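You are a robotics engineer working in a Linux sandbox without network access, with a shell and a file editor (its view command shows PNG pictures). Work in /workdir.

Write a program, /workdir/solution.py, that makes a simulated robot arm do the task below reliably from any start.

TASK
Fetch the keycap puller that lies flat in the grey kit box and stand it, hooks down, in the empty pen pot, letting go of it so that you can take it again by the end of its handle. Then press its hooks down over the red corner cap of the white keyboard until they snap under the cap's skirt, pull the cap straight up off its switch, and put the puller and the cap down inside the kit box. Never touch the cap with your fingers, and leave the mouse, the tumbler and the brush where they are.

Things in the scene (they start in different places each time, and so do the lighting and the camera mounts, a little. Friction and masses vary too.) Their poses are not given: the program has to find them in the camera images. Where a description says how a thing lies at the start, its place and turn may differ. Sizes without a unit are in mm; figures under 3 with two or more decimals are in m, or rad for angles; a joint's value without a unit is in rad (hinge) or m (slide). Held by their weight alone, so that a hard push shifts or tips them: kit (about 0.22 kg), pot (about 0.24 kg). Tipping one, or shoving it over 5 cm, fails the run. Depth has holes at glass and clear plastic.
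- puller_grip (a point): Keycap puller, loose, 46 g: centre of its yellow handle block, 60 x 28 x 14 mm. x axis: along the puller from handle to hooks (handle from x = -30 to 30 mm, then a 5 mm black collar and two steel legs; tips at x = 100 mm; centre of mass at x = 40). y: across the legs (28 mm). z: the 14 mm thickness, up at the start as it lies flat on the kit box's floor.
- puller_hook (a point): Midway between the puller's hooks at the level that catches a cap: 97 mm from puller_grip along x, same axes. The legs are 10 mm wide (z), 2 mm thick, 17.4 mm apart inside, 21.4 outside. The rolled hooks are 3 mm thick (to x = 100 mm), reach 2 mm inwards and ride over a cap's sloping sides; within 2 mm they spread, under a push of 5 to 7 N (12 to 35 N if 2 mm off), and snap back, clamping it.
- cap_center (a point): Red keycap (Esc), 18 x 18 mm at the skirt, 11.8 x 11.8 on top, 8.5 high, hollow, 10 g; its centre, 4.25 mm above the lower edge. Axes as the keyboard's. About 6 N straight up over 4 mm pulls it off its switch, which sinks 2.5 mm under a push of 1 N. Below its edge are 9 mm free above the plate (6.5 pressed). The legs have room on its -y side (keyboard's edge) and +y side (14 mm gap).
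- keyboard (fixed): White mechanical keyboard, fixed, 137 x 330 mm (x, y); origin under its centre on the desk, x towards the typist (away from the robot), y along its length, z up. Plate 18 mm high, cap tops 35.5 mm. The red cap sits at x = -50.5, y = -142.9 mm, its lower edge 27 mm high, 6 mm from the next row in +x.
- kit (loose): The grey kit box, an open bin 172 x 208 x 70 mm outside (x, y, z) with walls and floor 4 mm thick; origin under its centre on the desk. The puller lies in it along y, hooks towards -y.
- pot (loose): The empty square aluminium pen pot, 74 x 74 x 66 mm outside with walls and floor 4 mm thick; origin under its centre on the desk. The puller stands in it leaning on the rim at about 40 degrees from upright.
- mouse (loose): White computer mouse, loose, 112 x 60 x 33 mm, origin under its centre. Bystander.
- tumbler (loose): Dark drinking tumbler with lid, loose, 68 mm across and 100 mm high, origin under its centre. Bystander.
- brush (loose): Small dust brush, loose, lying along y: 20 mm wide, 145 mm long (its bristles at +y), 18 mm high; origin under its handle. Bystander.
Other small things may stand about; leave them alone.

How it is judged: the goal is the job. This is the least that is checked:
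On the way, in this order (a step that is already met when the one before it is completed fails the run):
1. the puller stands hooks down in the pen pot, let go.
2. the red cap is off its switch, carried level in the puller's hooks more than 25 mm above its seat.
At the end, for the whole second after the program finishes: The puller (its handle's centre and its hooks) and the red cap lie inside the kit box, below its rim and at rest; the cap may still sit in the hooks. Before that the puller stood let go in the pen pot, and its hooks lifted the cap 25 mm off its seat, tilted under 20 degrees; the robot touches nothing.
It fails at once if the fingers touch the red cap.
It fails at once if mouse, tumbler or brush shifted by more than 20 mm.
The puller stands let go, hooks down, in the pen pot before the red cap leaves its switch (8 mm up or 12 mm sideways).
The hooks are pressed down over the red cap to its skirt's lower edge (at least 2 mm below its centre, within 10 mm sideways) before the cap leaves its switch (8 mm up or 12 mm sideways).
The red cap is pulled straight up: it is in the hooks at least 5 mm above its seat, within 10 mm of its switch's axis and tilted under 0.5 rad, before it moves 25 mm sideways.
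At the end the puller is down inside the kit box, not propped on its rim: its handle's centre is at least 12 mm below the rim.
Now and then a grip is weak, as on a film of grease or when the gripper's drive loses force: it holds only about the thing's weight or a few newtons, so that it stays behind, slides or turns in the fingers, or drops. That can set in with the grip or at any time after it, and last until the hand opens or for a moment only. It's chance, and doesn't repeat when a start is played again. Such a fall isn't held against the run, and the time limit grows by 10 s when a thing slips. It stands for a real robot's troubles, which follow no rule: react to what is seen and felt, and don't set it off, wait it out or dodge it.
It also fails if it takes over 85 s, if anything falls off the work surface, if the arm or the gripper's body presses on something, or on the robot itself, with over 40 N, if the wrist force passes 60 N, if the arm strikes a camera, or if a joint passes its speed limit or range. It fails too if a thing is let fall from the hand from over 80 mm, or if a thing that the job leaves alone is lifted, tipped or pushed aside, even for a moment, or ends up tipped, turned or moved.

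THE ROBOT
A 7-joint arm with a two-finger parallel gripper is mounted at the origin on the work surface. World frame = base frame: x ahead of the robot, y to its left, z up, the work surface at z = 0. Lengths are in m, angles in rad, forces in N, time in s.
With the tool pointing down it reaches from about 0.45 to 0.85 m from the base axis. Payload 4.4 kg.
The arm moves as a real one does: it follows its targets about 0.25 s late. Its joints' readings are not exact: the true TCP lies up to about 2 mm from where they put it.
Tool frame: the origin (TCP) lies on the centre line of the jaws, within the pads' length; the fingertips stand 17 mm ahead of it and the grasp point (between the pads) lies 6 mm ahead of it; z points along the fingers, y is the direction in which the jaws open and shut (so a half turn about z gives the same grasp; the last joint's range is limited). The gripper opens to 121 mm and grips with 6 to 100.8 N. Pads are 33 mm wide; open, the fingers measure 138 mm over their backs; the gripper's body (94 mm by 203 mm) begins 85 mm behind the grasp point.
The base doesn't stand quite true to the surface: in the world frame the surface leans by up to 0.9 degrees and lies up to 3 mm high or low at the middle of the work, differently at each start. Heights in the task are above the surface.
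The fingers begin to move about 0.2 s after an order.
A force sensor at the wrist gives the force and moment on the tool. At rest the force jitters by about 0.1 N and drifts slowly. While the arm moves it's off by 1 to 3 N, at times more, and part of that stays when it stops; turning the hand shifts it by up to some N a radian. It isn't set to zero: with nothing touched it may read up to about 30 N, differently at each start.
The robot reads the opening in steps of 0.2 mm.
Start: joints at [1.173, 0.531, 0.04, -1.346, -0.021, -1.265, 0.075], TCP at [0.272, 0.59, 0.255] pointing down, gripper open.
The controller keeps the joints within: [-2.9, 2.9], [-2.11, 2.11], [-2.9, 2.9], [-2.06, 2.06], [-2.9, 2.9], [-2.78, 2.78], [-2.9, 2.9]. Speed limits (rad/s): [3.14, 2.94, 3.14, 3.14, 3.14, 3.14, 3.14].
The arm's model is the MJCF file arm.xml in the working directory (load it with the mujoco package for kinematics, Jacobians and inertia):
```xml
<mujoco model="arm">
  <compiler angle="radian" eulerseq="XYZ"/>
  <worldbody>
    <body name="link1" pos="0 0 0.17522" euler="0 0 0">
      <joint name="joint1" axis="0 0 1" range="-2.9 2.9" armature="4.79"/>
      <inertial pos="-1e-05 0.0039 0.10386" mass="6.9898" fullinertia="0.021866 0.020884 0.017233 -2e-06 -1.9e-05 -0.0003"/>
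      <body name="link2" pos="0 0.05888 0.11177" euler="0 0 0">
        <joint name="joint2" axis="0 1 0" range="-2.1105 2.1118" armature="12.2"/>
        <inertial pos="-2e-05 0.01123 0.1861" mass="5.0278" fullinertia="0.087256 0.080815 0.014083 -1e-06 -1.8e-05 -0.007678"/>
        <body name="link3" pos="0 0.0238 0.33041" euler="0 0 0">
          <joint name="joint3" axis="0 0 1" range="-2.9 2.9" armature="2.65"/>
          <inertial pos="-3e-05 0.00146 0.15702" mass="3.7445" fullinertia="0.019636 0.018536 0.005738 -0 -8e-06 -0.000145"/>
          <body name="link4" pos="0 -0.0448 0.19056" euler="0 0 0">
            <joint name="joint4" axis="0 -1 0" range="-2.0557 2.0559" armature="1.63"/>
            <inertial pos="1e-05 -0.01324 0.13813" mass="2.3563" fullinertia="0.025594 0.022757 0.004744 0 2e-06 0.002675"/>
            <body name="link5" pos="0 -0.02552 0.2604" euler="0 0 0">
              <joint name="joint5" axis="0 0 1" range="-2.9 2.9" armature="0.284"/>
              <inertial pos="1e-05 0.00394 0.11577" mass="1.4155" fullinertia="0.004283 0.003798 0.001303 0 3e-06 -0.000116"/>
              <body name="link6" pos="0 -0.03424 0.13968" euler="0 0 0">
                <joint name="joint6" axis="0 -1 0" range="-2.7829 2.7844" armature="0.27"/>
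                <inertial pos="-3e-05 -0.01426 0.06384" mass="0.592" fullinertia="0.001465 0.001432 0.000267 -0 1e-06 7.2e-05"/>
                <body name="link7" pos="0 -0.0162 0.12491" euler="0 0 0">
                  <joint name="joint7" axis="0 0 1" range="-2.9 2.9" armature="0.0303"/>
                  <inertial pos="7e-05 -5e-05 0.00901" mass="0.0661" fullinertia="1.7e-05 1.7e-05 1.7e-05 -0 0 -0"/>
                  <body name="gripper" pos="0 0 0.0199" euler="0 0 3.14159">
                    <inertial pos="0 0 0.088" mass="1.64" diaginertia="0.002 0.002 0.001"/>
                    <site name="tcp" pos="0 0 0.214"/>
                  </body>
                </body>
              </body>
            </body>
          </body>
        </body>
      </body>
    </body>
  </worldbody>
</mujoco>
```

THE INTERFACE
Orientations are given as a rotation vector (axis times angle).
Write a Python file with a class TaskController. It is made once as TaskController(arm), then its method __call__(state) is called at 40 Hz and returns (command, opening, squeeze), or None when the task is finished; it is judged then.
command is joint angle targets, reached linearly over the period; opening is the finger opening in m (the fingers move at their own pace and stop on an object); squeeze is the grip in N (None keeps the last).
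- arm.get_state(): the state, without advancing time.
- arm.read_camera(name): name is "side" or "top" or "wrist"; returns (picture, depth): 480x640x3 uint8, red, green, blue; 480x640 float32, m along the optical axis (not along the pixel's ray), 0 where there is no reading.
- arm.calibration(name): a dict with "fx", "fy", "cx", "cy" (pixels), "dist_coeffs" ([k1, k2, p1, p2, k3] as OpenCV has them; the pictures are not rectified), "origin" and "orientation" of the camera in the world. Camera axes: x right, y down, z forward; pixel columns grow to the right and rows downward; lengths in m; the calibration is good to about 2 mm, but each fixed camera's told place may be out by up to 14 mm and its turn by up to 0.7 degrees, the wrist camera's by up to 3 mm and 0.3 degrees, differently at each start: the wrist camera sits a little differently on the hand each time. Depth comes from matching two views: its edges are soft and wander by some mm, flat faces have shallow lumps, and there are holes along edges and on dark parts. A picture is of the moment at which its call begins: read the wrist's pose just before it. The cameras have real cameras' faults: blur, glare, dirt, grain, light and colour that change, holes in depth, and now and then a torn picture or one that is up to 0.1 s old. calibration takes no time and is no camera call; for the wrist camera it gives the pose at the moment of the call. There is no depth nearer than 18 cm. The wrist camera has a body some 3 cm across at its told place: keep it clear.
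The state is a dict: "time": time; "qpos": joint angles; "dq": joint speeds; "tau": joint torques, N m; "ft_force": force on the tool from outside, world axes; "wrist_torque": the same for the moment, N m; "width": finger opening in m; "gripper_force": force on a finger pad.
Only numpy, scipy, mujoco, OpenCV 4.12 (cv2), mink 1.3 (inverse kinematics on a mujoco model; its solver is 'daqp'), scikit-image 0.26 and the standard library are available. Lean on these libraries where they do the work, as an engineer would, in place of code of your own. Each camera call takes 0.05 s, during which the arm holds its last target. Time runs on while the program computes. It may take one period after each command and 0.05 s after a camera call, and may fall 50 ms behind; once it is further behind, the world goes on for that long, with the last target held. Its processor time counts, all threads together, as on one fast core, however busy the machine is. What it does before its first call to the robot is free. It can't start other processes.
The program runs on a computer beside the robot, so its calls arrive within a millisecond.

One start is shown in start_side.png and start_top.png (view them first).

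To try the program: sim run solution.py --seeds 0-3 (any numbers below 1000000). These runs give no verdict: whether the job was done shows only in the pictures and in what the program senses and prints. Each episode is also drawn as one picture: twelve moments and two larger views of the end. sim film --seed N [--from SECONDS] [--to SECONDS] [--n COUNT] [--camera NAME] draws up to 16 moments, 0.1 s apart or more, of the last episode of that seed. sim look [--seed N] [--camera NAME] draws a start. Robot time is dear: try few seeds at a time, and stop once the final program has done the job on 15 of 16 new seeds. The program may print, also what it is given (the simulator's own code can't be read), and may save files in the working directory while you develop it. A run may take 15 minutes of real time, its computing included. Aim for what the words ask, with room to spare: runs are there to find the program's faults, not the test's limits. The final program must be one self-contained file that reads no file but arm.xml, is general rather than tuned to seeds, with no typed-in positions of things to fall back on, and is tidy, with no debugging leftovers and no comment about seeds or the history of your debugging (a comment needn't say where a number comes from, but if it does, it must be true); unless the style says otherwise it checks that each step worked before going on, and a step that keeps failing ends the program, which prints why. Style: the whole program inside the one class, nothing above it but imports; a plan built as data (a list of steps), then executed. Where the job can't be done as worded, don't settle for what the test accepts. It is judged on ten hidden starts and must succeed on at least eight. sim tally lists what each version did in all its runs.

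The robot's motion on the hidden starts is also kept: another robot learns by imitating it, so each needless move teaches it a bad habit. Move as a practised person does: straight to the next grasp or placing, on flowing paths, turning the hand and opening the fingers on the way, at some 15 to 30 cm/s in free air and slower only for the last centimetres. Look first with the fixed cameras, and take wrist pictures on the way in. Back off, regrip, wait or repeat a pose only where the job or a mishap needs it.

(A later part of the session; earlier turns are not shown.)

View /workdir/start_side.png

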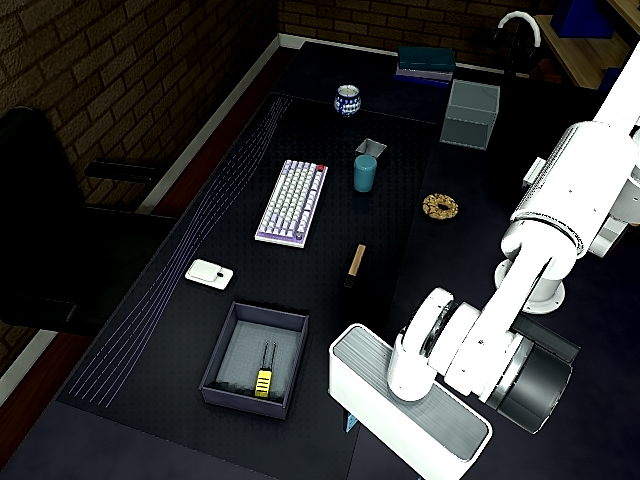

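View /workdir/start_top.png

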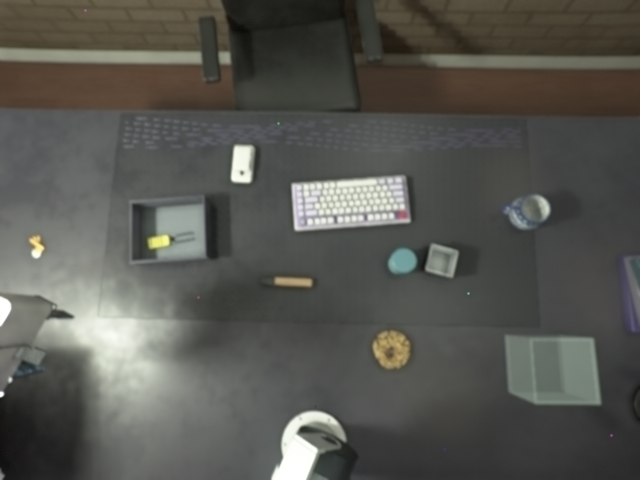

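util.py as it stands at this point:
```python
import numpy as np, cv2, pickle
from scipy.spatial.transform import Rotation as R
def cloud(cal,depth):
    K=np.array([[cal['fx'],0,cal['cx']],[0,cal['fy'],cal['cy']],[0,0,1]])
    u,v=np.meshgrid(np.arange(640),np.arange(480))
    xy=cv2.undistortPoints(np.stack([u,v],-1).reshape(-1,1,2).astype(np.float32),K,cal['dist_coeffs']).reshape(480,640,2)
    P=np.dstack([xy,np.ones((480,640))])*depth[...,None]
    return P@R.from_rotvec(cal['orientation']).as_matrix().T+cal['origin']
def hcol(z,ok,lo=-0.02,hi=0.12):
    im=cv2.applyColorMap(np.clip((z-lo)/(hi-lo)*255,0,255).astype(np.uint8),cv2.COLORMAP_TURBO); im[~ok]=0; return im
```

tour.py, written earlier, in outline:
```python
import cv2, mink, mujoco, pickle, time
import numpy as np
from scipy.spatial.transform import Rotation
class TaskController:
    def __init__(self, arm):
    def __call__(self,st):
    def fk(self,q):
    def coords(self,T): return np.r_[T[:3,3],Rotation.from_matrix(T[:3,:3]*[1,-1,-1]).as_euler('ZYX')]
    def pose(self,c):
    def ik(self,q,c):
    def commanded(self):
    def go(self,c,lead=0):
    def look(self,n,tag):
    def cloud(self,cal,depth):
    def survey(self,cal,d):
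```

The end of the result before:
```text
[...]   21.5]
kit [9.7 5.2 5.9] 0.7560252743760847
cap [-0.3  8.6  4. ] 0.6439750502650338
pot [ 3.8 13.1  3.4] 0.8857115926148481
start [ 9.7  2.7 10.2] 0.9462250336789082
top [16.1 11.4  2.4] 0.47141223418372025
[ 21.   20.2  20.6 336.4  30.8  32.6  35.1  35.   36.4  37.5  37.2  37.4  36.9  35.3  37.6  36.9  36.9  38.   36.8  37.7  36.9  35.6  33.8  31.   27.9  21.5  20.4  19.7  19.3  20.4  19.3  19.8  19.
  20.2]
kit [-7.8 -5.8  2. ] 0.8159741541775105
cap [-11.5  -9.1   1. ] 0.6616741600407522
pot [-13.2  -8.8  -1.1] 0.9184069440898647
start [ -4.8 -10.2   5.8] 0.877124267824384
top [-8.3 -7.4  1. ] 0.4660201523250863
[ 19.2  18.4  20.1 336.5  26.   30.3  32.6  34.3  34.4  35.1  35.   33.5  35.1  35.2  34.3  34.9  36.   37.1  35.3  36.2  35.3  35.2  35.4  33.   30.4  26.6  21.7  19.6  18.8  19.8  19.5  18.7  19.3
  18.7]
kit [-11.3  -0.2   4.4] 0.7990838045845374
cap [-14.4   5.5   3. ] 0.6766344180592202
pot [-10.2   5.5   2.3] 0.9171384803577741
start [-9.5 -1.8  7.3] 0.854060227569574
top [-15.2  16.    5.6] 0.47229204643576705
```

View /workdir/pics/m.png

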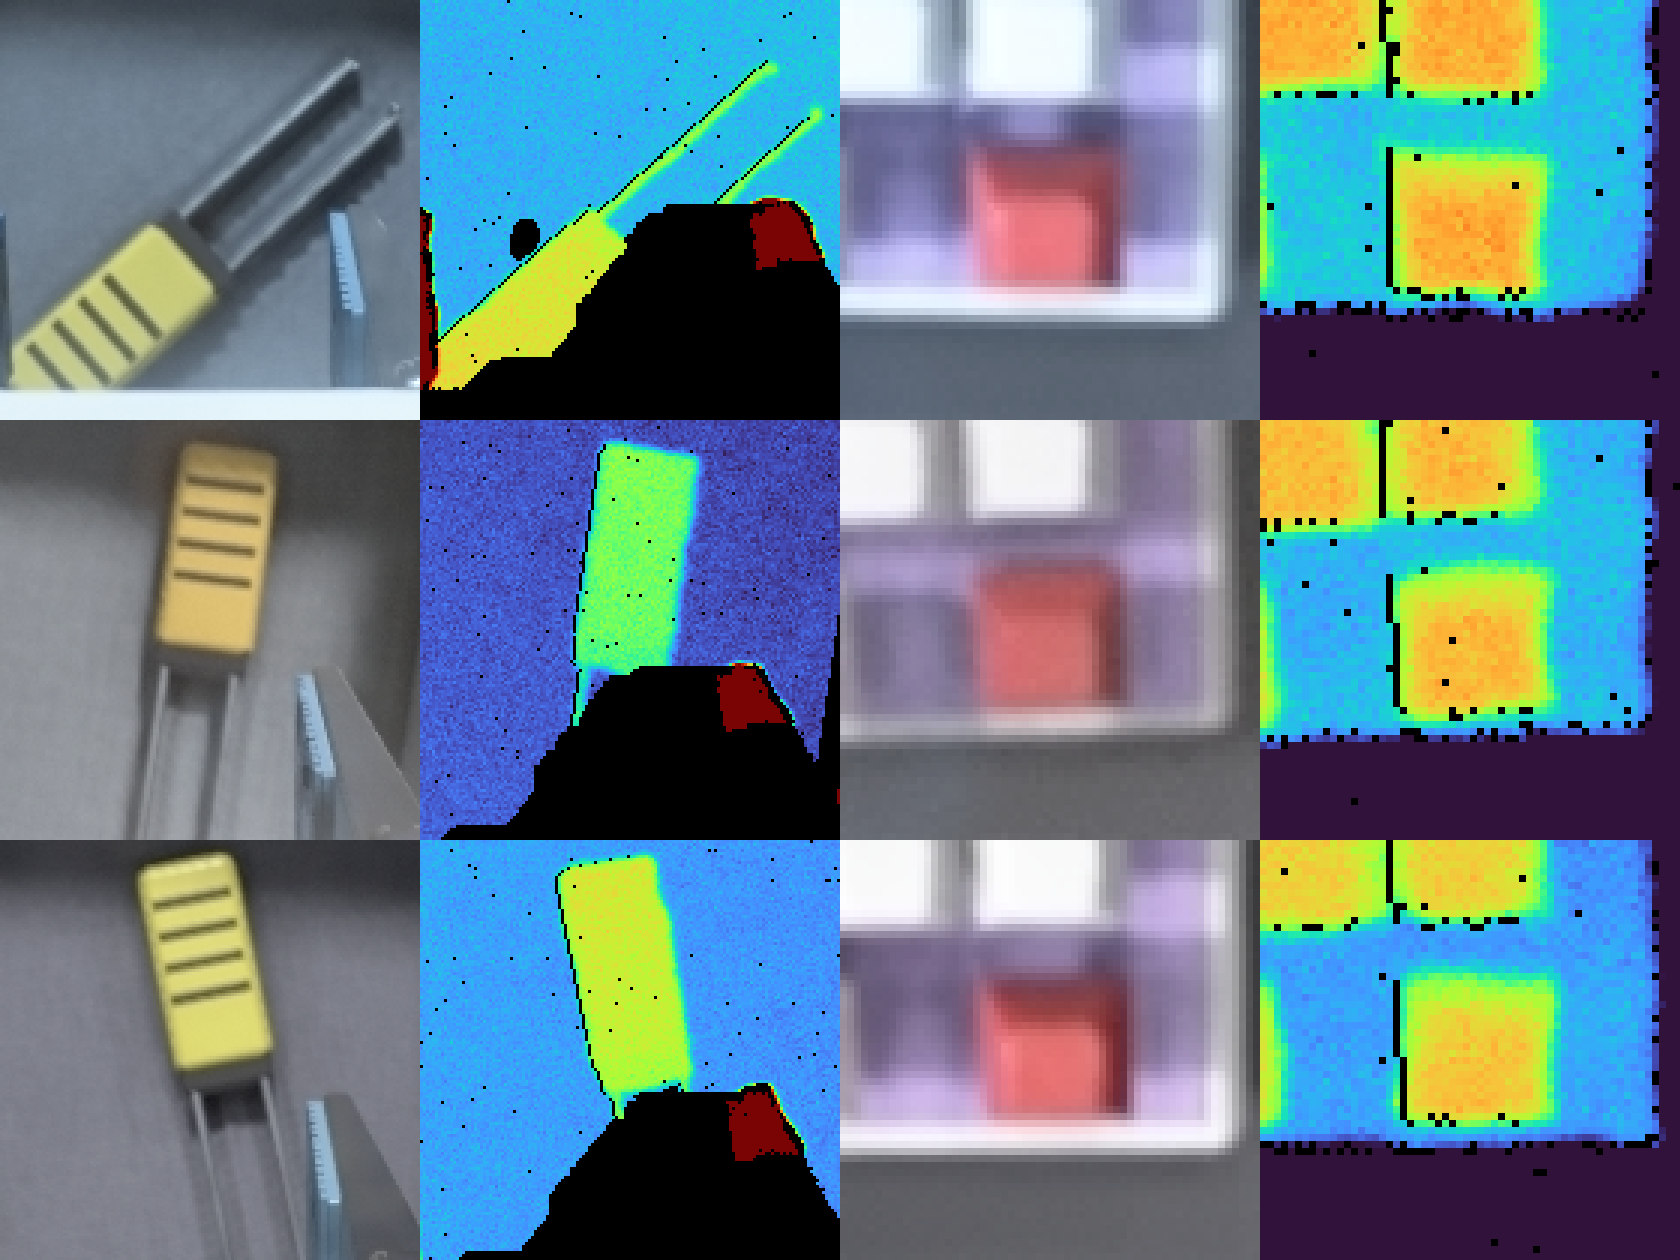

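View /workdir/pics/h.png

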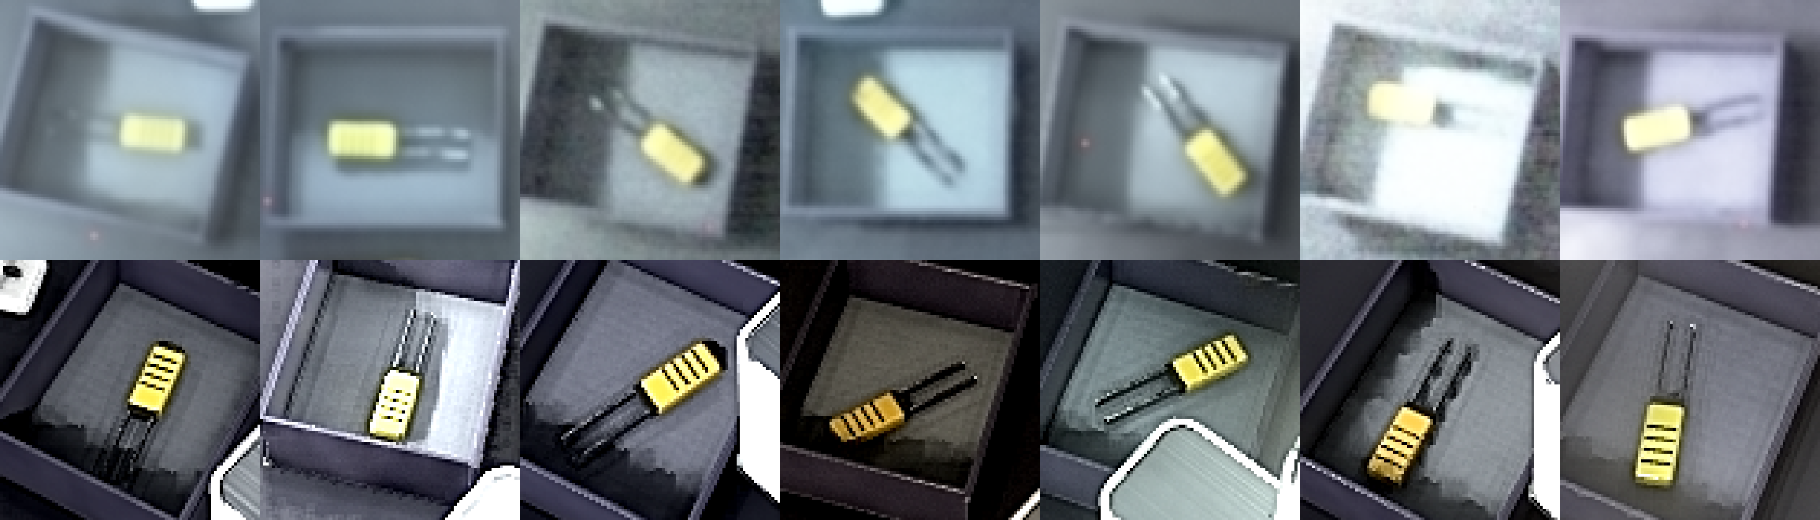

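```bash
cd /workdir; python - <<'E'
from util import *
import tour, mujoco
np.set_printoptions(precision=3,suppress=True,linewidth=200)
c=tour.TaskController(None)
for f in ['s0','s1','s2','s3','t7','t9','t10']:
    L=pickle.load(open(f'data/{f}.pkl','rb'))
    if f[0]=='t': L={p[0]:p[1:4] for p in L['pics']}
    cal,im,d=L['top'];o,H=c.survey(cal,d);k=o['kit'][1:]
    P=cloud(cal,d);im=im.astype(float);y=np.minimum(im[...,0],im[...,1])-im[...,2]
    m=(y>30)&(np.linalg.norm(P[...,:2]-k[:2],axis=-1)<.11)&(d>0)
    h=P[m].mean(0)
    print(f,'kit',k,'handle-kit',h[:2]-k[:2],'r',np.hypot(*h[:2]).round(3),'pot',o['pot'],'kb',o['kb'][1:],'volc',H[290:,90:].max())
    if 'kit' in L:
        cal,im,d=L['kit'];P=cloud(cal,d);im=im.astype(float);y=np.minimum(im[...,0],im[...,1])-im[...,2];print('   wrist',P[(y>40)&(d>0)].mean(0),h)
from scipy.optimize import brentq
for j3 in (-1.2,-.8,-.4,0,.4,.8,1.2):
    def w(j2):
        c.fk(np.array([0,j2,j3,-2.02,0,-.6,0]));return c.data.xpos[6].copy()
    j2=brentq(lambda a:w(a)[2]-.38,0,1.8);print(j3,j2,np.hypot(*w(j2)[:2]),c.data.xpos[4])
E
```

```text
s0 kit [ 0.506  0.294 -0.209] handle-kit [-0.001 -0.022] r 0.573 pot [ 0.42   0.482 -0.382 -0.052] kb [ 0.59  -0.038 -0.157] volc 0.009998105
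s1 kit [0.466 0.202 0.052] handle-kit [-0.008  0.03 ] r 0.514 pot [ 0.499  0.518 -0.274 -0.052] kb [ 0.694 -0.086  0.157] volc 0.22246623
s2 kit [ 0.498  0.414 -0.157] handle-kit [-0.022 -0.024] r 0.615 pot [ 0.366  0.63  -0.318 -0.105] kb [ 0.63  -0.018 -0.105] volc 0.06557818
s3 kit [0.546 0.218 0.052] handle-kit [0.021 0.029] r 0.619 pot [ 0.348  0.438 -0.27  -0.105] kb [ 0.602 -0.166  0.   ] volc 0.22574718
t7 kit [ 0.414  0.254 -0.105] handle-kit [-0.028 -0.043] r 0.44 pot [ 0.377  0.534 -0.254  0.419] kb [ 0.65   0.062 -0.052] volc 0.22498195
   wrist [0.389 0.221 0.023] [0.386 0.211 0.017]
t9 kit [ 0.494  0.386 -0.157] handle-kit [0.031 0.054] r 0.685 pot [ 0.446  0.442 -0.418  0.105] kb [ 0.606 -0.038  0.052] volc 0.06556304
   wrist [0.509 0.411 0.017] [0.525 0.44  0.014]
t10 kit [ 0.51   0.418 -0.052] handle-kit [0.002 0.033] r 0.682 pot [ 0.433  0.434 -0.422  0.209] kb [ 0.658 -0.054 -0.105] volc 0.066416174
   wrist [0.513 0.446 0.022] [0.512 0.451 0.029]
-1.2 1.2057446241508782 0.44470448295086706 [0.472 0.066 0.512]
-0.8 0.8602635331976695 0.4525207003062971 [0.374 0.051 0.651]
-0.4 0.6662040295276351 0.4695093240172018 [0.308 0.041 0.707]
0 0.5798737021026138 0.49222061724440075 [0.285 0.038 0.723]
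0.4 0.56646673929554 0.5165781491090515 [0.294 0.041 0.717]
0.8 0.6202711485739755 0.5387719323610112 [0.329 0.051 0.692]
1.2 0.7638912736815906 0.5557426714103856 [0.391 0.066 0.634]
```

```bash
cd /workdir; cat > solution.py <<'E'
from collections import Counter, deque
from itertools import product
from types import SimpleNamespace

import cv2
import mink
import mujoco
import numpy as np
from scipy.optimize import least_squares
from scipy.spatial.transform import Rotation


class TaskController:
    """Pulls the red keycap with the puller, which is regripped by way of the pen pot.

    Poses are 4x4 matrices. The hand is steered in "coords": x, y, z, yaw, pitch, roll,
    where zero pitch and roll point it down and pitch turns it about the jaws' axis.
    Each step of the plan is a generator that yields once per control period.
    """

    PLAN = ["survey", "fetch", "stand", "regrip", "hook", "pull", "stow"]
    TRIES = 4

    DT = 0.025
    TRAVEL, NEAR, CREEP = 0.28, 0.14, 0.035  # m/s
    TURN = 1.7  # rad/s
    UP = np.array([0.0, 0.0, 1.0])

    KIT = np.array([0.172, 0.208, 0.070])
    POT = np.array([0.074, 0.074, 0.066])
    KEYBOARD = np.array([0.137, 0.330, 0.0355])
    WALL = 0.004
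    CAP_TOP = np.array([-0.0505, -0.1429, 0.0355])  # in the keyboard's frame
    HANDLE = np.array([0.030, 0.014, 0.007])  # half sizes
    TIPS = np.array([0.100, 0.0, 0.0])  # in the puller's frame
    LEAN = np.radians(39)  # of the puller as it is let go in the pot

    class Fault(Exception):
        """A step did not work: why, and the steps that take its place in the plan."""

        def __init__(self, why, *remedy):
            super().__init__(why)
            self.remedy = remedy

    def __init__(self, arm):
        cv2.setNumThreads(1)
        self.arm = arm
        self.model = mujoco.MjModel.from_xml_path("arm.xml")
        self.model.jnt_range[:] += [0.025, -0.025]
        self.config = mink.Configuration(self.model)
        self.tool_task = mink.FrameTask("tcp", "site", position_cost=1.0, orientation_cost=0.2)
        self.posture_task = mink.PostureTask(self.model, cost=0.004)
        self.limits = [mink.ConfigurationLimit(self.model),
                       mink.VelocityLimit(self.model, {f"joint{i}": 2.3 for i in range(1, 8)})]
        self.window = np.hanning(15)[1:-1] / np.hanning(15).sum()
        self.camera_shift = 0.0  # correction of the wrist camera's place along the jaws' axis
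        self.held = None  # the puller's pose in the tool frame
        self.cap_off = False
        self.program = self.execute()

    def __call__(self, state):
        self.state = state
        try:
            next(self.program)
        except StopIteration:
            return None
        self.recent.append(self.target)
        self.joints = self.step_joints(self.joints, self.pose_of(self.window @ self.recent), self.DT)
        return self.joints, self.opening, self.squeeze

    def execute(self):
        """Works through the plan, putting its remedy in the place of any step that fails."""
        self.joints = np.array(self.state["qpos"])
        self.opening, self.squeeze = self.state["width"], 40.0
        self.target = self.coords_of(self.hand())
        self.recent = deque([self.target] * len(self.window), len(self.window))
        steps, failures = list(self.PLAN), Counter()
        while steps:
            step = steps.pop(0)
            try:
                yield from getattr(self, step)()
            except self.Fault as fault:
                failures[step] += 1
                if not fault.remedy or failures[step] >= self.TRIES:
                    print(f"Giving up at '{step}': {fault}.")
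                    return
                print(f"{self.state['time']:.1f} s, '{step}': {fault}; next {', '.join(fault.remedy)}.")
                steps[:0] = fault.remedy
        print("Done: the puller and the cap lie in the kit box.")

    # ---------------------------------------------------------------- steps

    def survey(self):
        """Finds everything roughly with the fixed cameras."""
        yield
        top = self.look("top")
        heights, cell, corner = self.map_desk(top)
        self.kit = self.match_box(heights, cell, corner, self.KIT, hollow=True)
        self.pot = self.match_box(heights, cell, corner, self.POT, hollow=True)
        keyboard = self.match_box(heights, cell, corner, self.KEYBOARD, hollow=False)
        if any(pose is None for pose in (self.kit, self.pot, keyboard)):
            raise self.Fault("the kit box, the pot or the keyboard is not to be seen", "survey")
        self.cap = keyboard @ self.frame(self.CAP_TOP)
        self.puller = self.spot_handle(top, self.kit[:3, 3], 0.12)
        if self.puller is None:
            self.puller = self.spot_handle(self.look("side"), self.kit[:3, 3], 0.12)
        if self.puller is None:
            raise self.Fault("no puller is to be seen in the kit box", "survey")

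    def fetch(self):
        """Takes the lying puller across its handle."""
        self.opening = 0.056
        grasp = self.choose(self.flat_grasps())[0]
        yield from self.glide(self.raised(grasp, 0.11))
        yield from self.settle()
        view = self.look()
        self.kit = self.fit_bin(view, self.kit, self.KIT)
        self.puller = self.find_puller(view, self.puller)
        grasp = self.choose(self.flat_grasps())[0]
        self.opening = 0.046
        yield from self.glide(self.raised(grasp, 0.07), self.NEAR)
        yield from self.glide(self.raised(grasp, 0.012), self.NEAR)
        yield from self.glide(grasp, self.CREEP)
        yield from self.settle(0.004)
        yield from self.grip(45)

    def stand(self):
        """Leans the puller in the pot, hooks down, and lets go."""
        start = self.pose_of(self.target)
        over = self.choose(self.pot_placings())[0]
        yield from self.glide(self.raised(start, 0.10), self.TRAVEL)
        yield from self.carry(over)
        yield from self.settle()
        view = self.look()
        self.pot = self.fit_bin(view, self.pot, self.POT)
        side = max(self.pot_sides(), key=lambda pose: pose[:3, 0] @ over[:3, 0])
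        place = self.leaning(side) @ np.linalg.inv(self.held)
        way_in = side[:3, :3] @ [-0.022, 0, 0.08]
        self.puller = self.leaning(side)
        yield from self.glide(self.frame(way_in) @ place, self.NEAR)
        yield from self.glide(self.frame(0.15 * way_in) @ place, self.NEAR)
        yield from self.glide(place, self.CREEP)
        yield from self.settle()
        self.look()
        yield from self.release(0.05)

    def regrip(self):
        """Takes the standing puller by the end of its handle."""
        yield from self.glide(self.end_grasp(self.puller, 0.045), self.NEAR)
        yield from self.settle()
        self.puller = self.find_puller(self.look(), self.puller)
        yield from self.glide(self.end_grasp(self.puller, 0.01), self.NEAR)
        yield from self.glide(self.end_grasp(self.puller), self.CREEP)
        yield from self.settle(0.004)
        yield from self.grip(70)

    def hook(self):
        start = self.pose_of(self.target)
        yield from self.glide(self.frame(0.07 * self.UP - 0.02 * self.puller[:3, 0]) @ start, self.NEAR)
        yield from self.carry(self.over_cap(0.04))
        yield from self.settle()
        self.cap = self.fit_cap(self.look())
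        yield from self.glide(self.over_cap(0.005), self.NEAR)
        yield from self.settle()
        self.look()
        yield from self.wait(0.3)
        self.look()
        zero = self.state["ft_force"]
        yield from self.glide(self.over_cap(-0.016), 0.008, until=lambda: (self.state["ft_force"] - zero)[2] > 18)
        yield from self.wait(0.5)
        self.look()

    def pull(self):
        yield from self.glide(self.over_cap(0.0), 0.02)
        yield from self.glide(self.over_cap(0.03), 0.08)
        yield from self.settle()
        self.look()

    def stow(self):
        poses = self.choose(self.kit_placings())
        yield from self.carry(poses[0])
        yield from self.settle()
        self.look()
        yield from self.glide(self.raised(poses[1], 0.012), self.NEAR)
        yield from self.glide(poses[1], self.CREEP)
        self.squeeze = 6
        yield from self.settle()
        for pose in poses[2:]:
            yield from self.glide(pose, 0.07)
        yield from self.settle()
        self.look()
        yield from self.release(0.046)
        yield from self.glide(self.raised(poses[-1], 0.11), self.NEAR)
        yield from self.settle()
        self.look()

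    # ---------------------------------------------------------------- grasps and placings

    def grasp_on(self, puller, along, angle):
        """Hand pose with the grasp point on the puller's axis and the fingers at an angle to it."""
        return puller @ self.pose_of([along, 0, 0, 0, angle - np.pi / 2, 0]) @ self.frame([0, 0, -0.006])

    def end_grasp(self, puller, back=0.0):
        return self.grasp_on(puller, -0.015 - back, np.radians(20))

    def flat_grasps(self):
        """Grasps of the lying puller. Tilting towards the hooks spares tilt at the pot."""
        for rank, tilt in enumerate(np.radians([20, 12, 4, -3, -10])):
            grasp = self.grasp_on(self.puller, -0.002 - 0.002 * rank, np.pi / 2 - tilt)
            pad_corner = 0.011 * np.cos(tilt) + 0.0165 * abs(np.sin(tilt))
            yield 0.5 * rank, [self.frame((pad_corner - 0.0035) * self.puller[:3, 2]) @ grasp]

    def pot_sides(self):
        return [self.pot @ self.frame(yaw=k * np.pi / 2) for k in range(4)]

    def leaning(self, side):
        """The puller's pose with its tips near the pot's +x wall and its handle on the opposite rim."""
        return side @ self.frame([0.0245, 0, 0.009], pitch=np.pi / 2 - self.LEAN) @ self.frame(-self.TIPS)

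    def pot_placings(self):
        for side in self.pot_sides():
            puller = self.leaning(side)
            place = puller @ np.linalg.inv(self.held)
            yaw, pitch = self.coords_of(place)[3:5]
            over = side @ self.pose_of([-0.045, 0, 0.21, 0, min(pitch, 0.2), 0])
            turning = abs(yaw - self.target[3]) + abs(yaw - self.yaw_of(self.cap))
            yield 0.3 * turning, [over, place, self.end_grasp(puller, 0.045), self.end_grasp(puller)]

    def over_cap(self, height):
        """Hand pose that holds the puller upright with its tips at a height over the cap's top."""
        return self.cap @ self.frame(height * self.UP, pitch=np.pi / 2) @ self.frame(-self.TIPS) @ np.linalg.inv(self.held)

    def kit_placings(self):
        for yaw in (-np.pi / 2, np.pi / 2):
            tips = self.kit @ self.frame(yaw=yaw) @ self.frame([0.06, 0, 0.011])
            first = tips @ self.frame(pitch=np.radians(50)) @ self.frame(-self.TIPS) @ np.linalg.inv(self.held)
            reach = np.linalg.norm((self.held @ self.frame(self.TIPS))[:3, 3])
            arc = [tips @ self.pose_of([-reach * np.cos(a), 0, reach * np.sin(a), 0, -0.3, 0]) for a in np.radians([40, 30, 20, 9])]
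            yield 0.3 * abs(self.coords_of(first)[3] - self.target[3]), [self.raised(first, 0.09), first] + arc

    def choose(self, options):
        """Of (cost, hand poses) options, the poses that best keep within reach and clear of things."""
        best, least = None, np.inf
        for cost, poses in sorted(options, key=lambda option: option[0]):
            joints = self.joints
            for pose in poses:
                if cost >= least:
                    break
                joints, miss = self.reach(joints, pose)
                cost += 300 * miss + abs(joints[2]) + 400 * max(0.0, 0.012 - self.clearance(pose))
            if cost < least:
                best, least = poses, cost
        return best

    def clearance(self, pose):
        """Distance from the fingers, the gripper's body, the camera and the wrist to the nearest thing."""
        points = np.vstack([self.obstacles, self.rim(self.kit, self.KIT)])
        points = self.into(pose, points[np.linalg.norm(points - pose[:3, 3], axis=1) < 0.4])
        parts = [([0, 0, -0.031], [0.017, 0.032, 0.048]), ([0, 0, -0.147], [0.047, 0.102, 0.068]),
                 ([0.069, 0.021, -0.195], [0.02, 0.02, 0.02]), ([0, 0, -0.33], [0.09, 0.09, 0.11])]
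        return min(self.box_distance(points - centre, half).min(initial=1.0) for centre, half in parts)

    def rim(self, pose, size):
        corners = np.array([[-1, -1, 2], [1, -1, 2], [1, 1, 2], [-1, 1, 2]]) * size / 2
        return self.out_of(pose, np.linspace(corners, np.roll(corners, 1, axis=0), 30).reshape(-1, 3))

    # ---------------------------------------------------------------- motion

    def glide(self, pose, speed=TRAVEL, until=None, arch=0.0):
        """Moves the target straight to a pose. Returns True if `until` stopped it early.

        The target is smoothed on its way to the joints, so that successive glides flow together.
        """
        start, end = self.target, self.coords_of(pose)
        length = np.hypot(np.linalg.norm((end - start)[:3]), 2 * arch)
        duration = max(length / speed, np.linalg.norm((end - start)[3:] * [1, 1.6, 1.6]) / self.TURN)
        for share in np.linspace(0, 1, int(duration / self.DT) + 2)[1:]:
            self.target = start + share * (end - start)
            self.target[2] += arch * np.sin(np.pi * share)
            yield
            if until and until():
                self.halt()
                return True
        return False

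    def carry(self, pose):
        """Takes the puller over whatever stands between here and a pose."""
        start, end = self.target, self.coords_of(pose)
        route = np.linspace(start[:2], end[:2], 12)
        near = np.linalg.norm(self.obstacles[:, None, :2] - route, axis=2).min(axis=1) < 0.11
        height = self.obstacles[near, 2].max(initial=self.KIT[2]) + 0.135
        length = np.linalg.norm(end[:2] - start[:2])
        for share in (min(0.03 / length, 0.25), 1 - min(0.03 / length, 0.25)):
            via = start + share * (end - start)
            via[2] = max(via[2], height)
            yield from self.glide(self.pose_of(via))
        yield from self.glide(pose)

    def halt(self):
        self.target = self.coords_of(self.hand())
        self.recent.extend([self.target] * len(self.window))

    def wait(self, seconds):
        for _ in range(round(seconds / self.DT)):
            yield

    def settle(self, within=0.0015):
        """Lets the arm catch up with its target."""
        for _ in self.wait(1.0):
            if np.linalg.norm((self.coords_of(self.hand()) - self.target) * [1, 1, 1, 0.1, 0.2, 0.2]) < within:
                return
            yield

    def grip(self, force):
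        self.opening, self.squeeze = 0.0, force
        for _ in self.wait(1.2):
            yield
            if self.state["gripper_force"] > 0.7 * force:
                break
        self.held = np.linalg.inv(self.hand()) @ self.puller
        self.held = self.centred(self.held)

    def centred(self, held):
        """A pose in the tool frame, squared up between the pads as the jaws leave it."""
        return self.frame(held[:3, 3] * [1, 0, 1], pitch=-np.arctan2(held[2, 0], held[0, 0]), roll=np.pi)

    def release(self, opening):
        self.opening, self.held = opening, None
        for _ in self.wait(1.0):
            yield
            if self.state["width"] > opening - 0.004:
                break

    # ---------------------------------------------------------------- kinematics

    def hand(self, joints=None):
        self.config.update(self.state["qpos"] if joints is None else joints)
        return self.config.get_transform_frame_to_world("tcp", "site").as_matrix()

    def step_joints(self, joints, pose, seconds):
        """Joint angles a given time nearer to a pose. The elbow swings out to spare joints near their ends."""
        margin = self.model.jnt_range[:, 1] - np.abs(joints)
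        drift = -6.0 * np.sign(joints) * np.exp(-margin / 0.12)
        drift[2] -= 3.0 * joints[2]
        self.config.update(joints)
        self.posture_task.set_target(joints + drift * seconds)
        self.tool_task.set_target(mink.SE3.from_matrix(pose))
        speed = mink.solve_ik(self.config, [self.tool_task, self.posture_task], seconds, "daqp", limits=self.limits)
        return joints + speed * seconds

    def reach(self, joints, pose):
        """The joint angles on arriving at a pose, and by how much they miss it."""
        start, end = self.coords_of(self.hand(joints)), self.coords_of(pose)
        for share in np.minimum(np.arange(1, 15) / 8, 1):
            joints = self.step_joints(joints, self.pose_of(start + share * (end - start)), 0.25)
        return joints, np.linalg.norm((self.hand(joints) - pose)[:3] * [0.15, 0.15, 0.15, 1])

    def coords_of(self, pose):
        yaw, pitch, roll = Rotation.from_matrix(pose[:3, :3] * [1, -1, -1]).as_euler("ZYX")
        bearing = np.arctan2(pose[1, 3], pose[0, 3])
        return np.r_[pose[:3, 3], bearing + self.wrapped(yaw - bearing), pitch, roll]

    def pose_of(self, coords):
        return self.frame(coords[:3], coords[3], coords[4], coords[5] + np.pi)

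    # ---------------------------------------------------------------- cameras

    def look(self, name="wrist"):
        hand = self.hand(self.arm.get_state()["qpos"])
        told = self.arm.calibration(name)
        picture, depth = self.arm.read_camera(name)
        pose = self.frame(told["origin"] + (name == "wrist") * self.camera_shift * hand[:3, 1])
        pose[:3, :3] = Rotation.from_rotvec(told["orientation"]).as_matrix()
        matrix = np.array([[told["fx"], 0, told["cx"]], [0, told["fy"], told["cy"]], [0, 0, 1]])
        return SimpleNamespace(rgb=picture.astype(np.float32), depth=depth, pose=pose, hand=hand,
                               matrix=matrix, lens=np.array(told["dist_coeffs"], float))

    @staticmethod
    def rays(view, pixels):
        """Undistorted (x/z, y/z) of pixels."""
        if not len(pixels):
            return np.empty((0, 2))
        return cv2.undistortPoints(np.array(pixels, float).reshape(-1, 1, 2), view.matrix, view.lens)[:, 0]

    def pixels(self, view, points):
        local = self.into(view.pose, np.atleast_2d(points))
        return cv2.projectPoints(local, np.zeros(3), np.zeros(3), view.matrix, view.lens)[0][:, 0]

    def cloud(self, view, mask=True, every=1):
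        """World points of the masked pixels that have depth."""
        rows, columns = (index[::every] for index in np.nonzero(mask & (view.depth > 0)))
        rays = np.c_[self.rays(view, np.c_[columns, rows]), np.ones(len(rows))]
        return self.out_of(view.pose, rays * view.depth[rows, columns, None])

    def map_desk(self, view):
        """Heights over the desk as a grid (with its cell size and corner). Notes the obstacles too."""
        cell, corner, shape = 0.004, np.array([0.2, -0.7]), (175, 350)
        points = self.cloud(view)
        cells = np.floor((points[:, :2] - corner) / cell + 0.5).astype(int)
        own = (np.linalg.norm(points[:, :2] - view.hand[:2, 3], axis=1) < 0.2) & (points[:, 2] > 0.12)
        keep = np.all((cells >= 0) & (cells < shape), axis=1) & ~own
        points, cells = points[keep], cells[keep]
        basis = np.c_[points[:, :2], np.ones(len(points))]
        above = points[:, 2] - np.median(points[:, 2])
        for tolerance in (0.03, 0.015, 0.008):
            flat = np.flatnonzero(np.abs(above) < tolerance)[::10]
            above = points[:, 2] - basis @ np.linalg.lstsq(basis[flat], points[flat, 2], rcond=None)[0]
        heights = np.zeros(shape, np.float32)
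        np.maximum.at(heights, tuple(cells.T), above.astype(np.float32))
        solid = cv2.medianBlur(heights, 3)
        tall = np.argwhere(solid > 0.075)[::2]
        self.obstacles = np.c_[corner + tall * cell, solid[tuple(tall.T)]]
        return heights, cell, corner

    def match_box(self, heights, cell, corner, size, hollow):
        """Pose of the best match for a block or an open bin in the height grid, or None."""
        radius = int(np.hypot(*size[:2]) / 2 / cell) + 5
        x, y = np.mgrid[-radius:radius + 1, -radius:radius + 1] * cell
        least, best = 0.65, None
        for yaw in np.radians(np.arange(-44, 45, 4)):
            outside = np.maximum(np.abs(x * np.cos(yaw) + y * np.sin(yaw)) - size[0] / 2,
                                 np.abs(y * np.cos(yaw) - x * np.sin(yaw)) - size[1] / 2)
            body = (outside < 0.002) & ((outside > -0.008) | (not hollow))
            template = np.float32(0.85 * size[2] * body)
            misfit = (cv2.filter2D(heights ** 2, -1, np.float32(outside < 0.016))
                      - 2 * cv2.filter2D(heights, -1, template)) / np.sum(template ** 2) + 1
            value, _, place, _ = cv2.minMaxLoc(misfit)
            if value < least:
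                least, best = value, self.frame([*(corner + cell * np.array(place[::-1])), 0], yaw)
        return best

    def fit_bin(self, view, guess, size):
        """Refines an open bin's pose from its walls and floor in a wrist view. None if it isn't there."""
        points = self.into(guess, self.cloud(view, every=5))
        half = (size[:2] - self.WALL) / 2
        points = points[self.box_distance(points[:, :2], half) < 0.045]
        walls = points[(points[:, 2] > 0.044) & (points[:, 2] < size[2] + 0.005), :2]
        if len(walls) < 40:
            return None

        def offset(place, xy):
            return (np.abs((xy - place[:2]) @ self.frame(yaw=place[2])[:2, :2]) - half).max(axis=1)

        starts = [np.array([x, y, 0]) for x, y in product(np.linspace(-0.03, 0.03, 7), repeat=2)]
        place = min(starts, key=lambda start: np.minimum(np.abs(offset(start, walls)), 0.01).sum())
        for scale in (0.005, 0.002):
            place = least_squares(offset, place, args=(walls,), loss="cauchy", f_scale=scale, x_scale=[1, 1, 20]).x
        floor = points[(offset(place, points[:, :2]) < -0.008) & (points[:, 2] < 0.02), 2] - self.WALL
        desk = points[(offset(place, points[:, :2]) > 0.012) & (points[:, 2] < 0.014), 2]
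        if np.sum(np.abs(offset(place, walls)) < 0.004) < 40 or len(floor) + len(desk) < 20:
            return None
        return guess @ self.frame([*place[:2], np.median(np.r_[floor, desk])], place[2])

    @staticmethod
    def blobs(strength, floor, least_area):
        """Patches of a colour as (mask, outline), each cut to a fraction of a pixel at half its contrast."""
        strong = cv2.morphologyEx(np.uint8(cv2.blur(strength, (3, 3)) > floor), cv2.MORPH_CLOSE, np.ones((5, 5)))
        count, labels, stats, _ = cv2.connectedComponentsWithStats(strong)
        for label in range(1, count):
            left, top, width, height, area = stats[label]
            if area < least_area:
                continue
            left, top = max(left - 5, 0), max(top - 5, 0)
            crop = np.s_[top:top + height + 10, left:left + width + 10]
            inside = labels[crop] == label
            level = (np.percentile(strength[crop][inside], 75) + np.median(strength[crop][~inside])) / 2
            patch = np.where(cv2.dilate(np.uint8(inside), np.ones((5, 5))), strength[crop], level - 1)
            fine = np.uint8(cv2.resize(patch, None, fx=4, fy=4) > level)
            fine = cv2.morphologyEx(fine, cv2.MORPH_CLOSE, np.ones((13, 13)))
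            contours = cv2.findContours(fine, cv2.RETR_EXTERNAL, cv2.CHAIN_APPROX_NONE)[0]
            if contours:
                mask = np.zeros(strength.shape, bool)
                mask[crop] = patch > level
                yield mask, (max(contours, key=cv2.contourArea)[:, 0] - 1.5) / 4 + [left, top]

    def yellow_blobs(self, view, least_area):
        yellow = np.minimum(view.rgb[..., 0], view.rgb[..., 1]) - view.rgb[..., 2]
        return self.blobs(yellow, max(np.median(yellow[::8, ::8]), 0) + 28, least_area)

    def spot_handle(self, view, near, radius):
        """Rough pose of a lying puller from a handle-sized yellow patch, hooks taken to be towards `near`."""
        least, best = 0.03, None
        for mask, outline in self.yellow_blobs(view, 50):
            depths = view.depth[mask & (view.depth > 0)]
            if len(depths) < 10:
                continue
            rays = np.c_[self.rays(view, outline), np.ones(len(outline))] @ view.pose[:3, :3].T
            drop = np.median(depths) * rays[:, 2].mean()
            edge = view.pose[:2, 3] + rays[:, :2] * drop / rays[:, 2:]
            centre, sides, angle = cv2.minAreaRect(np.float32(edge))
            misfit = abs(max(sides) - 0.06) + abs(min(sides) - 0.028)
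            if misfit < least and np.linalg.norm(near[:2] - centre) < radius:
                yaw = np.radians(angle + 90 * (sides[1] > sides[0]))
                yaw += np.pi * ((near[:2] - centre) @ [np.cos(yaw), np.sin(yaw)] < 0)
                least, best = misfit, self.frame([*centre, max(view.pose[2, 3] + drop - 0.007, 0.007)], yaw)
        return best

    def puller_evidence(self, view, near):
        """The handle's outline and surface points, and points on thin things such as the legs."""
        found = [(self.cloud(view, cv2.erode(np.uint8(mask), np.ones((3, 3))) > 0), outline)
                 for mask, outline in self.yellow_blobs(view, 150)]
        found = [(points, outline) for points, outline in found if len(points) > 10]
        if not found:
            return None
        points, outline = min(found, key=lambda item: np.linalg.norm(np.median(item[0], axis=0) - near))
        depth = np.where(view.depth > 0, view.depth, cv2.dilate(view.depth, np.ones((5, 5))))
        ridges = cv2.morphologyEx(depth, cv2.MORPH_BLACKHAT, np.ones((9, 9))) > 0.005
        thin = self.cloud(view, ridges)
        thin = thin[np.linalg.norm(thin - np.median(points, axis=0), axis=1) < 0.13]
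        return SimpleNamespace(surface=points[::len(points) // 100 + 1], thin=thin,
                               outline=self.rays(view, outline[::len(outline) // 100 + 1]))

    def outline_misfit(self, view, outline, corners):
        """How far outline rays pass outside (+) or inside (-) a convex solid, in m at the solid."""
        local = self.into(view.pose, corners)
        flat = local[:, :2] / local[:, 2:]
        hull = flat[cv2.convexHull(np.float32(flat), returnPoints=False)[:, 0]]
        normals = (np.roll(hull, -1, axis=0) - hull) @ [[0, -1], [1, 0]]
        normals /= np.linalg.norm(normals, axis=1, keepdims=True)
        return (outline @ normals.T - np.sum(hull * normals, axis=1)).max(axis=1) * local[:, 2].mean()

    def leg_distance(self, pose, points):
        return self.box_distance(np.abs(self.into(pose, points) - [0.0675, 0, 0]) - [0, 0.0097, 0], [0.0325, 0.001, 0.005])

    def fit_puller(self, view, seen, guess, freedom):
        """Fits the puller's shape, with a prior of the given spread on each of its six freedoms."""
        corners = np.array(list(product((-1, 1), repeat=3))) * (self.HANDLE - 0.0004)

        def moved(change):
            step = self.frame(change[:3] * freedom[:3])
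            step[:3, :3] = Rotation.from_rotvec(change[3:] * freedom[3:]).as_matrix()
            return guess @ step

        def misfit(change, legs):
            pose = moved(change)
            edge = self.outline_misfit(view, seen.outline, self.out_of(pose, corners))
            return np.r_[np.where(edge > 0, 2 * edge, 0.001 * np.tanh(edge / 0.0007)),
                         self.box_distance(self.into(pose, seen.surface), self.HANDLE),
                         0.7 * self.leg_distance(pose, legs), 0.001 * change]

        change = np.zeros(6)
        for gate in (0.008, 0.004):
            legs = seen.thin[self.leg_distance(moved(change), seen.thin) < gate]
            change = least_squares(misfit, change, args=(legs[::len(legs) // 100 + 1],), loss="soft_l1",
                                   f_scale=0.0015, max_nfev=12, ftol=1e-3, gtol=None).x
        pose = moved(change)
        edge = self.outline_misfit(view, seen.outline, self.out_of(pose, corners))
        along = self.into(pose, seen.thin[self.leg_distance(pose, seen.thin) < 0.002])[:, 0]
        legs_seen = np.mean(np.histogram(along, 10, (0.04, 0.1))[0] > 0)
        return np.mean(np.abs(edge) < 0.0012) - 2 * np.mean(edge > 0.002) + legs_seen, pose

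    def find_puller(self, view, guess):
        """Pose of the free puller in a wrist view, flat face up, or None."""
        seen = self.puller_evidence(view, guess[:3, 3])
        if seen is None:
            return None
        start = guess.copy()
        start[:3, 3] = np.median(seen.surface, axis=0) - self.HANDLE[2] * guess[:3, 2]
        freedom = np.array([0.01, 0.01, 0.01, 0.2, 0.2, 0.2])
        fits = [self.fit_puller(view, seen, start @ self.frame(yaw=yaw), freedom) for yaw in (0, np.pi)]
        return max(fits, key=lambda fit: fit[0])[1]

    def fit_cap(self, view):
        """Pose of the middle of the red cap's top in a wrist view, or None."""
        red = view.rgb[..., 0] - np.maximum(view.rgb[..., 1], view.rgb[..., 2])
        red -= np.maximum(view.rgb[..., 1] - view.rgb[..., 2], 0)
        shape = np.array([[x * half, y * half, z] for half, z in ((0.0059, 0), (0.009, -0.0085))
                          for x, y in product((-1, 1), repeat=2)])
        for mask, outline in self.blobs(red, 30, 100):
            points = self.cloud(view, mask)
            if len(points) < 30 or np.linalg.norm(np.median(points, axis=0) - self.cap[:3, 3]) > 0.05:
                continue
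            pose, rays = self.cap.copy(), self.rays(view, outline[::3])
            pose[:3, 3] = np.median(points, axis=0)
            pose[2, 3] = np.median(points[np.linalg.norm(points[:, :2] - pose[:2, 3], axis=1) < 0.005, 2])

            def placed(change):
                return pose @ self.frame([*change[:2], 0], change[2])

            def misfit(change):
                return 1000 * self.outline_misfit(view, rays, self.out_of(placed(change), shape))

            return placed(least_squares(misfit, np.zeros(3), loss="soft_l1", f_scale=0.5, x_scale=[1, 1, 100]).x)
        return None

    # ---------------------------------------------------------------- geometry

    @staticmethod
    def frame(place=(0, 0, 0), yaw=0.0, pitch=0.0, roll=0.0):
        pose = np.eye(4)
        pose[:3, 3] = place
        if yaw or pitch or roll:
            pose[:3, :3] = Rotation.from_euler("ZYX", [yaw, pitch, roll]).as_matrix()
        return pose

    def raised(self, pose, height):
        return self.frame(height * self.UP) @ pose

    @staticmethod
    def yaw_of(pose):
        return np.arctan2(pose[1, 0], pose[0, 0])

    @staticmethod
    def wrapped(angle):
        return (angle + np.pi) % (2 * np.pi) - np.pi

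    @staticmethod
    def into(pose, points):
        return (points - pose[:3, 3]) @ pose[:3, :3]

    @staticmethod
    def out_of(pose, points):
        return points @ pose[:3, :3].T + pose[:3, 3]

    @staticmethod
    def box_distance(points, half):
        """Signed distance of points from a box centred on the origin."""
        excess = np.abs(points) - half
        return np.linalg.norm(np.maximum(excess, 0), axis=1) + np.minimum(excess.max(axis=1), 0)
E
cat > devtail.py <<'E'

import pickle, time, traceback
Base=TaskController
class TaskController(Base):
    def __init__(s,arm):
        super().__init__(arm); s.views=[]; s.trace=[]; s.cur=''; s.t0=0
        for n in set(s.PLAN)|{'search','retake'}:
            if hasattr(s,n): setattr(s,n,s.wrap(n,getattr(s,n)))
        s.marks=[]; s.mem={}
    def wrap(s,n,f):
        def g():
            s.cur=n; s.t0=s.state['time']; s.marks.append('%s %.1f'%(n,s.t0))
            yield from f()
        return g
    def look(s,name='wrist'):
        v=super().look(name)
        d=dict(vars(v)); d['rgb']=v.rgb.astype(np.uint8); d.update(name=name,step=s.cur,t=s.state['time'],ctx={k:getattr(s,k,None) for k in('kit','pot','cap','puller','held','camera_shift','cap_off')})
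        s.views.append(d); return v
    def save(s):
        pickle.dump(dict(views=s.views,trace=s.trace,obst=s.obstacles),open('/workdir/data/run_%.5f.pkl'%s.arm.calibration('top')['origin'][0],'wb'))
    def inject(s,r): return r
    def __call__(s,st):
        if not s.trace: print('ID %.5f'%s.arm.calibration('top')['origin'][0])
        try: r=super().__call__(st)
        except Exception: print(traceback.format_exc()); r=None
        if r is not None and s.trace and (np.linalg.norm(st['ft_force']-s.trace[0][1]['ft_force'])>45 or st['time']>80): print('DEV ABORT'); r=None
        if r is None: print(' | '.join(s.marks)); s.save(); return None
        s.trace.append((s.cur,st,s.target.copy(),r))
        return s.inject(r)
E
cat > dev.sh <<'E'
#!/bin/bash
cd /workdir; cat solution.py devtail.py $2 > dev.py; sim run dev.py --seeds $1 | tee last.txt | grep -v '^    ID\|printed:'
python - <<'P'
import re,os
for s,i in re.findall(r'seed (\d+):.*?ID (\S+)',open('/workdir/last.txt').read(),re.S):
    if os.path.exists(f'/workdir/data/run_{i}.pkl'): os.rename(f'/workdir/data/run_{i}.pkl',f'/workdir/data/r{s}.pkl')
P
E
chmod +x dev.sh
cat >> util.py <<'E'
from types import SimpleNamespace as NS
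import time
np.set_printoptions(precision=4,suppress=True,linewidth=200)
class Fake:
    def __init__(s,L): s.L=L
    def get_state(s): return s.st
    def calibration(s,n): return s.L[n][0]
    def read_camera(s,n): return s.L[n][1:3]
def six(T): return None if T is None else np.r_[T[:3,3]*1000,R.from_matrix(T[:3,:3]).as_euler('ZYX',degrees=True)].round(1)
def load(s):
    L=pickle.load(open(f'/workdir/data/r{s}.pkl','rb'))
    L['views']=[NS(**{**v,'rgb':v['rgb'].astype(np.float32)}) for v in L['views']]
    return L
E
python - <<'E'
from util import *
from solution import TaskController as C
for f in ['s0','s1','s2','s3','t7','t9','t10']:
    L=pickle.load(open(f'data/{f}.pkl','rb'))
    if f[0]=='t': L={p[0]:p[1:] for p in L['pics']}; L['state']=L['top'][3]
    a=Fake(L);a.st=L['state'];c=C(a);t=time.process_time();c(a.st);c(a.st)
    print(f,round(time.process_time()-t,2),six(c.kit),six(c.pot),six(c.cap),six(c.puller))
    if 'kit' in L:
        L['wrist']=L['kit'];v=c.look();t=time.process_time();c.kit=c.fit_bin(v,c.kit,c.KIT);t1=time.process_time();c.puller=c.find_puller(v,c.puller);t2=time.process_time()
        L['wrist']=L['pot'];c.pot=c.fit_bin(c.look(),c.pot,c.POT)
        L['wrist']=L['cap'];p2=c.fit_bin(c.look(),c.pot,c.POT);c.cap=c.fit_cap(c.look())
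        print('   wrist',six(c.kit),six(c.pot),six(c.cap),six(c.puller),six(p2),t1-t,t2-t1)
    g=c.choose(c.flat_grasps())[0];c.joints,m=c.reach(c.joints,g);c.target=c.coords_of(g);print('   grasp',c.target,c.joints,m,c.clearance(g))
    c.held=c.centred(np.linalg.inv(g)@c.puller);t=time.process_time()
    ps=c.choose(c.pot_placings());q=c.joints;print('   ',time.process_time()-t)
    for p in ps[1:3]: q,m=c.reach(q,p);print('   pot',c.coords_of(p),q,round(m,4),c.clearance(p))
E
```

```text
s0 0.68 [508. 296.   0. -12.   0.   0.] [ 484. -380.    0.   -4.    0.    0.] [ 518.1 -174.5   35.5   -8.     0.     0. ] [504.6 271.3  20.   84.6   0.    0. ]
   grasp [ 0.5042  0.2673  0.0381  1.4763 -0.3491  0.    ] [ 0.4126  0.631  -0.1048 -1.8702  0.6998 -0.6107 -1.7188] 3.588746039690367e-05 0.026301779983384895
    0.01849007299999994
   pot [ 0.4821 -0.4068  0.1013  1.501   0.5411  0.    ] [-0.1528  0.6712 -0.3226 -1.9016 -0.6774 -0.5124 -1.3092] 0.0003 0.12444740719730858
   pot [ 0.4785 -0.458   0.139   1.501  -0.3316  0.    ] [-0.8463  0.8075  0.0222 -1.1655  0.2255 -1.4052 -2.3939] 0.0 0.12332387698643436
0.0 s, 'survey': the kit box, the pot or the keyboard is not to be seen; next survey.
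Traceback (most recent call last):
  File "<stdin>", line 7, in <module>
AttributeError: 'TaskController' object has no attribute 'cap'
```

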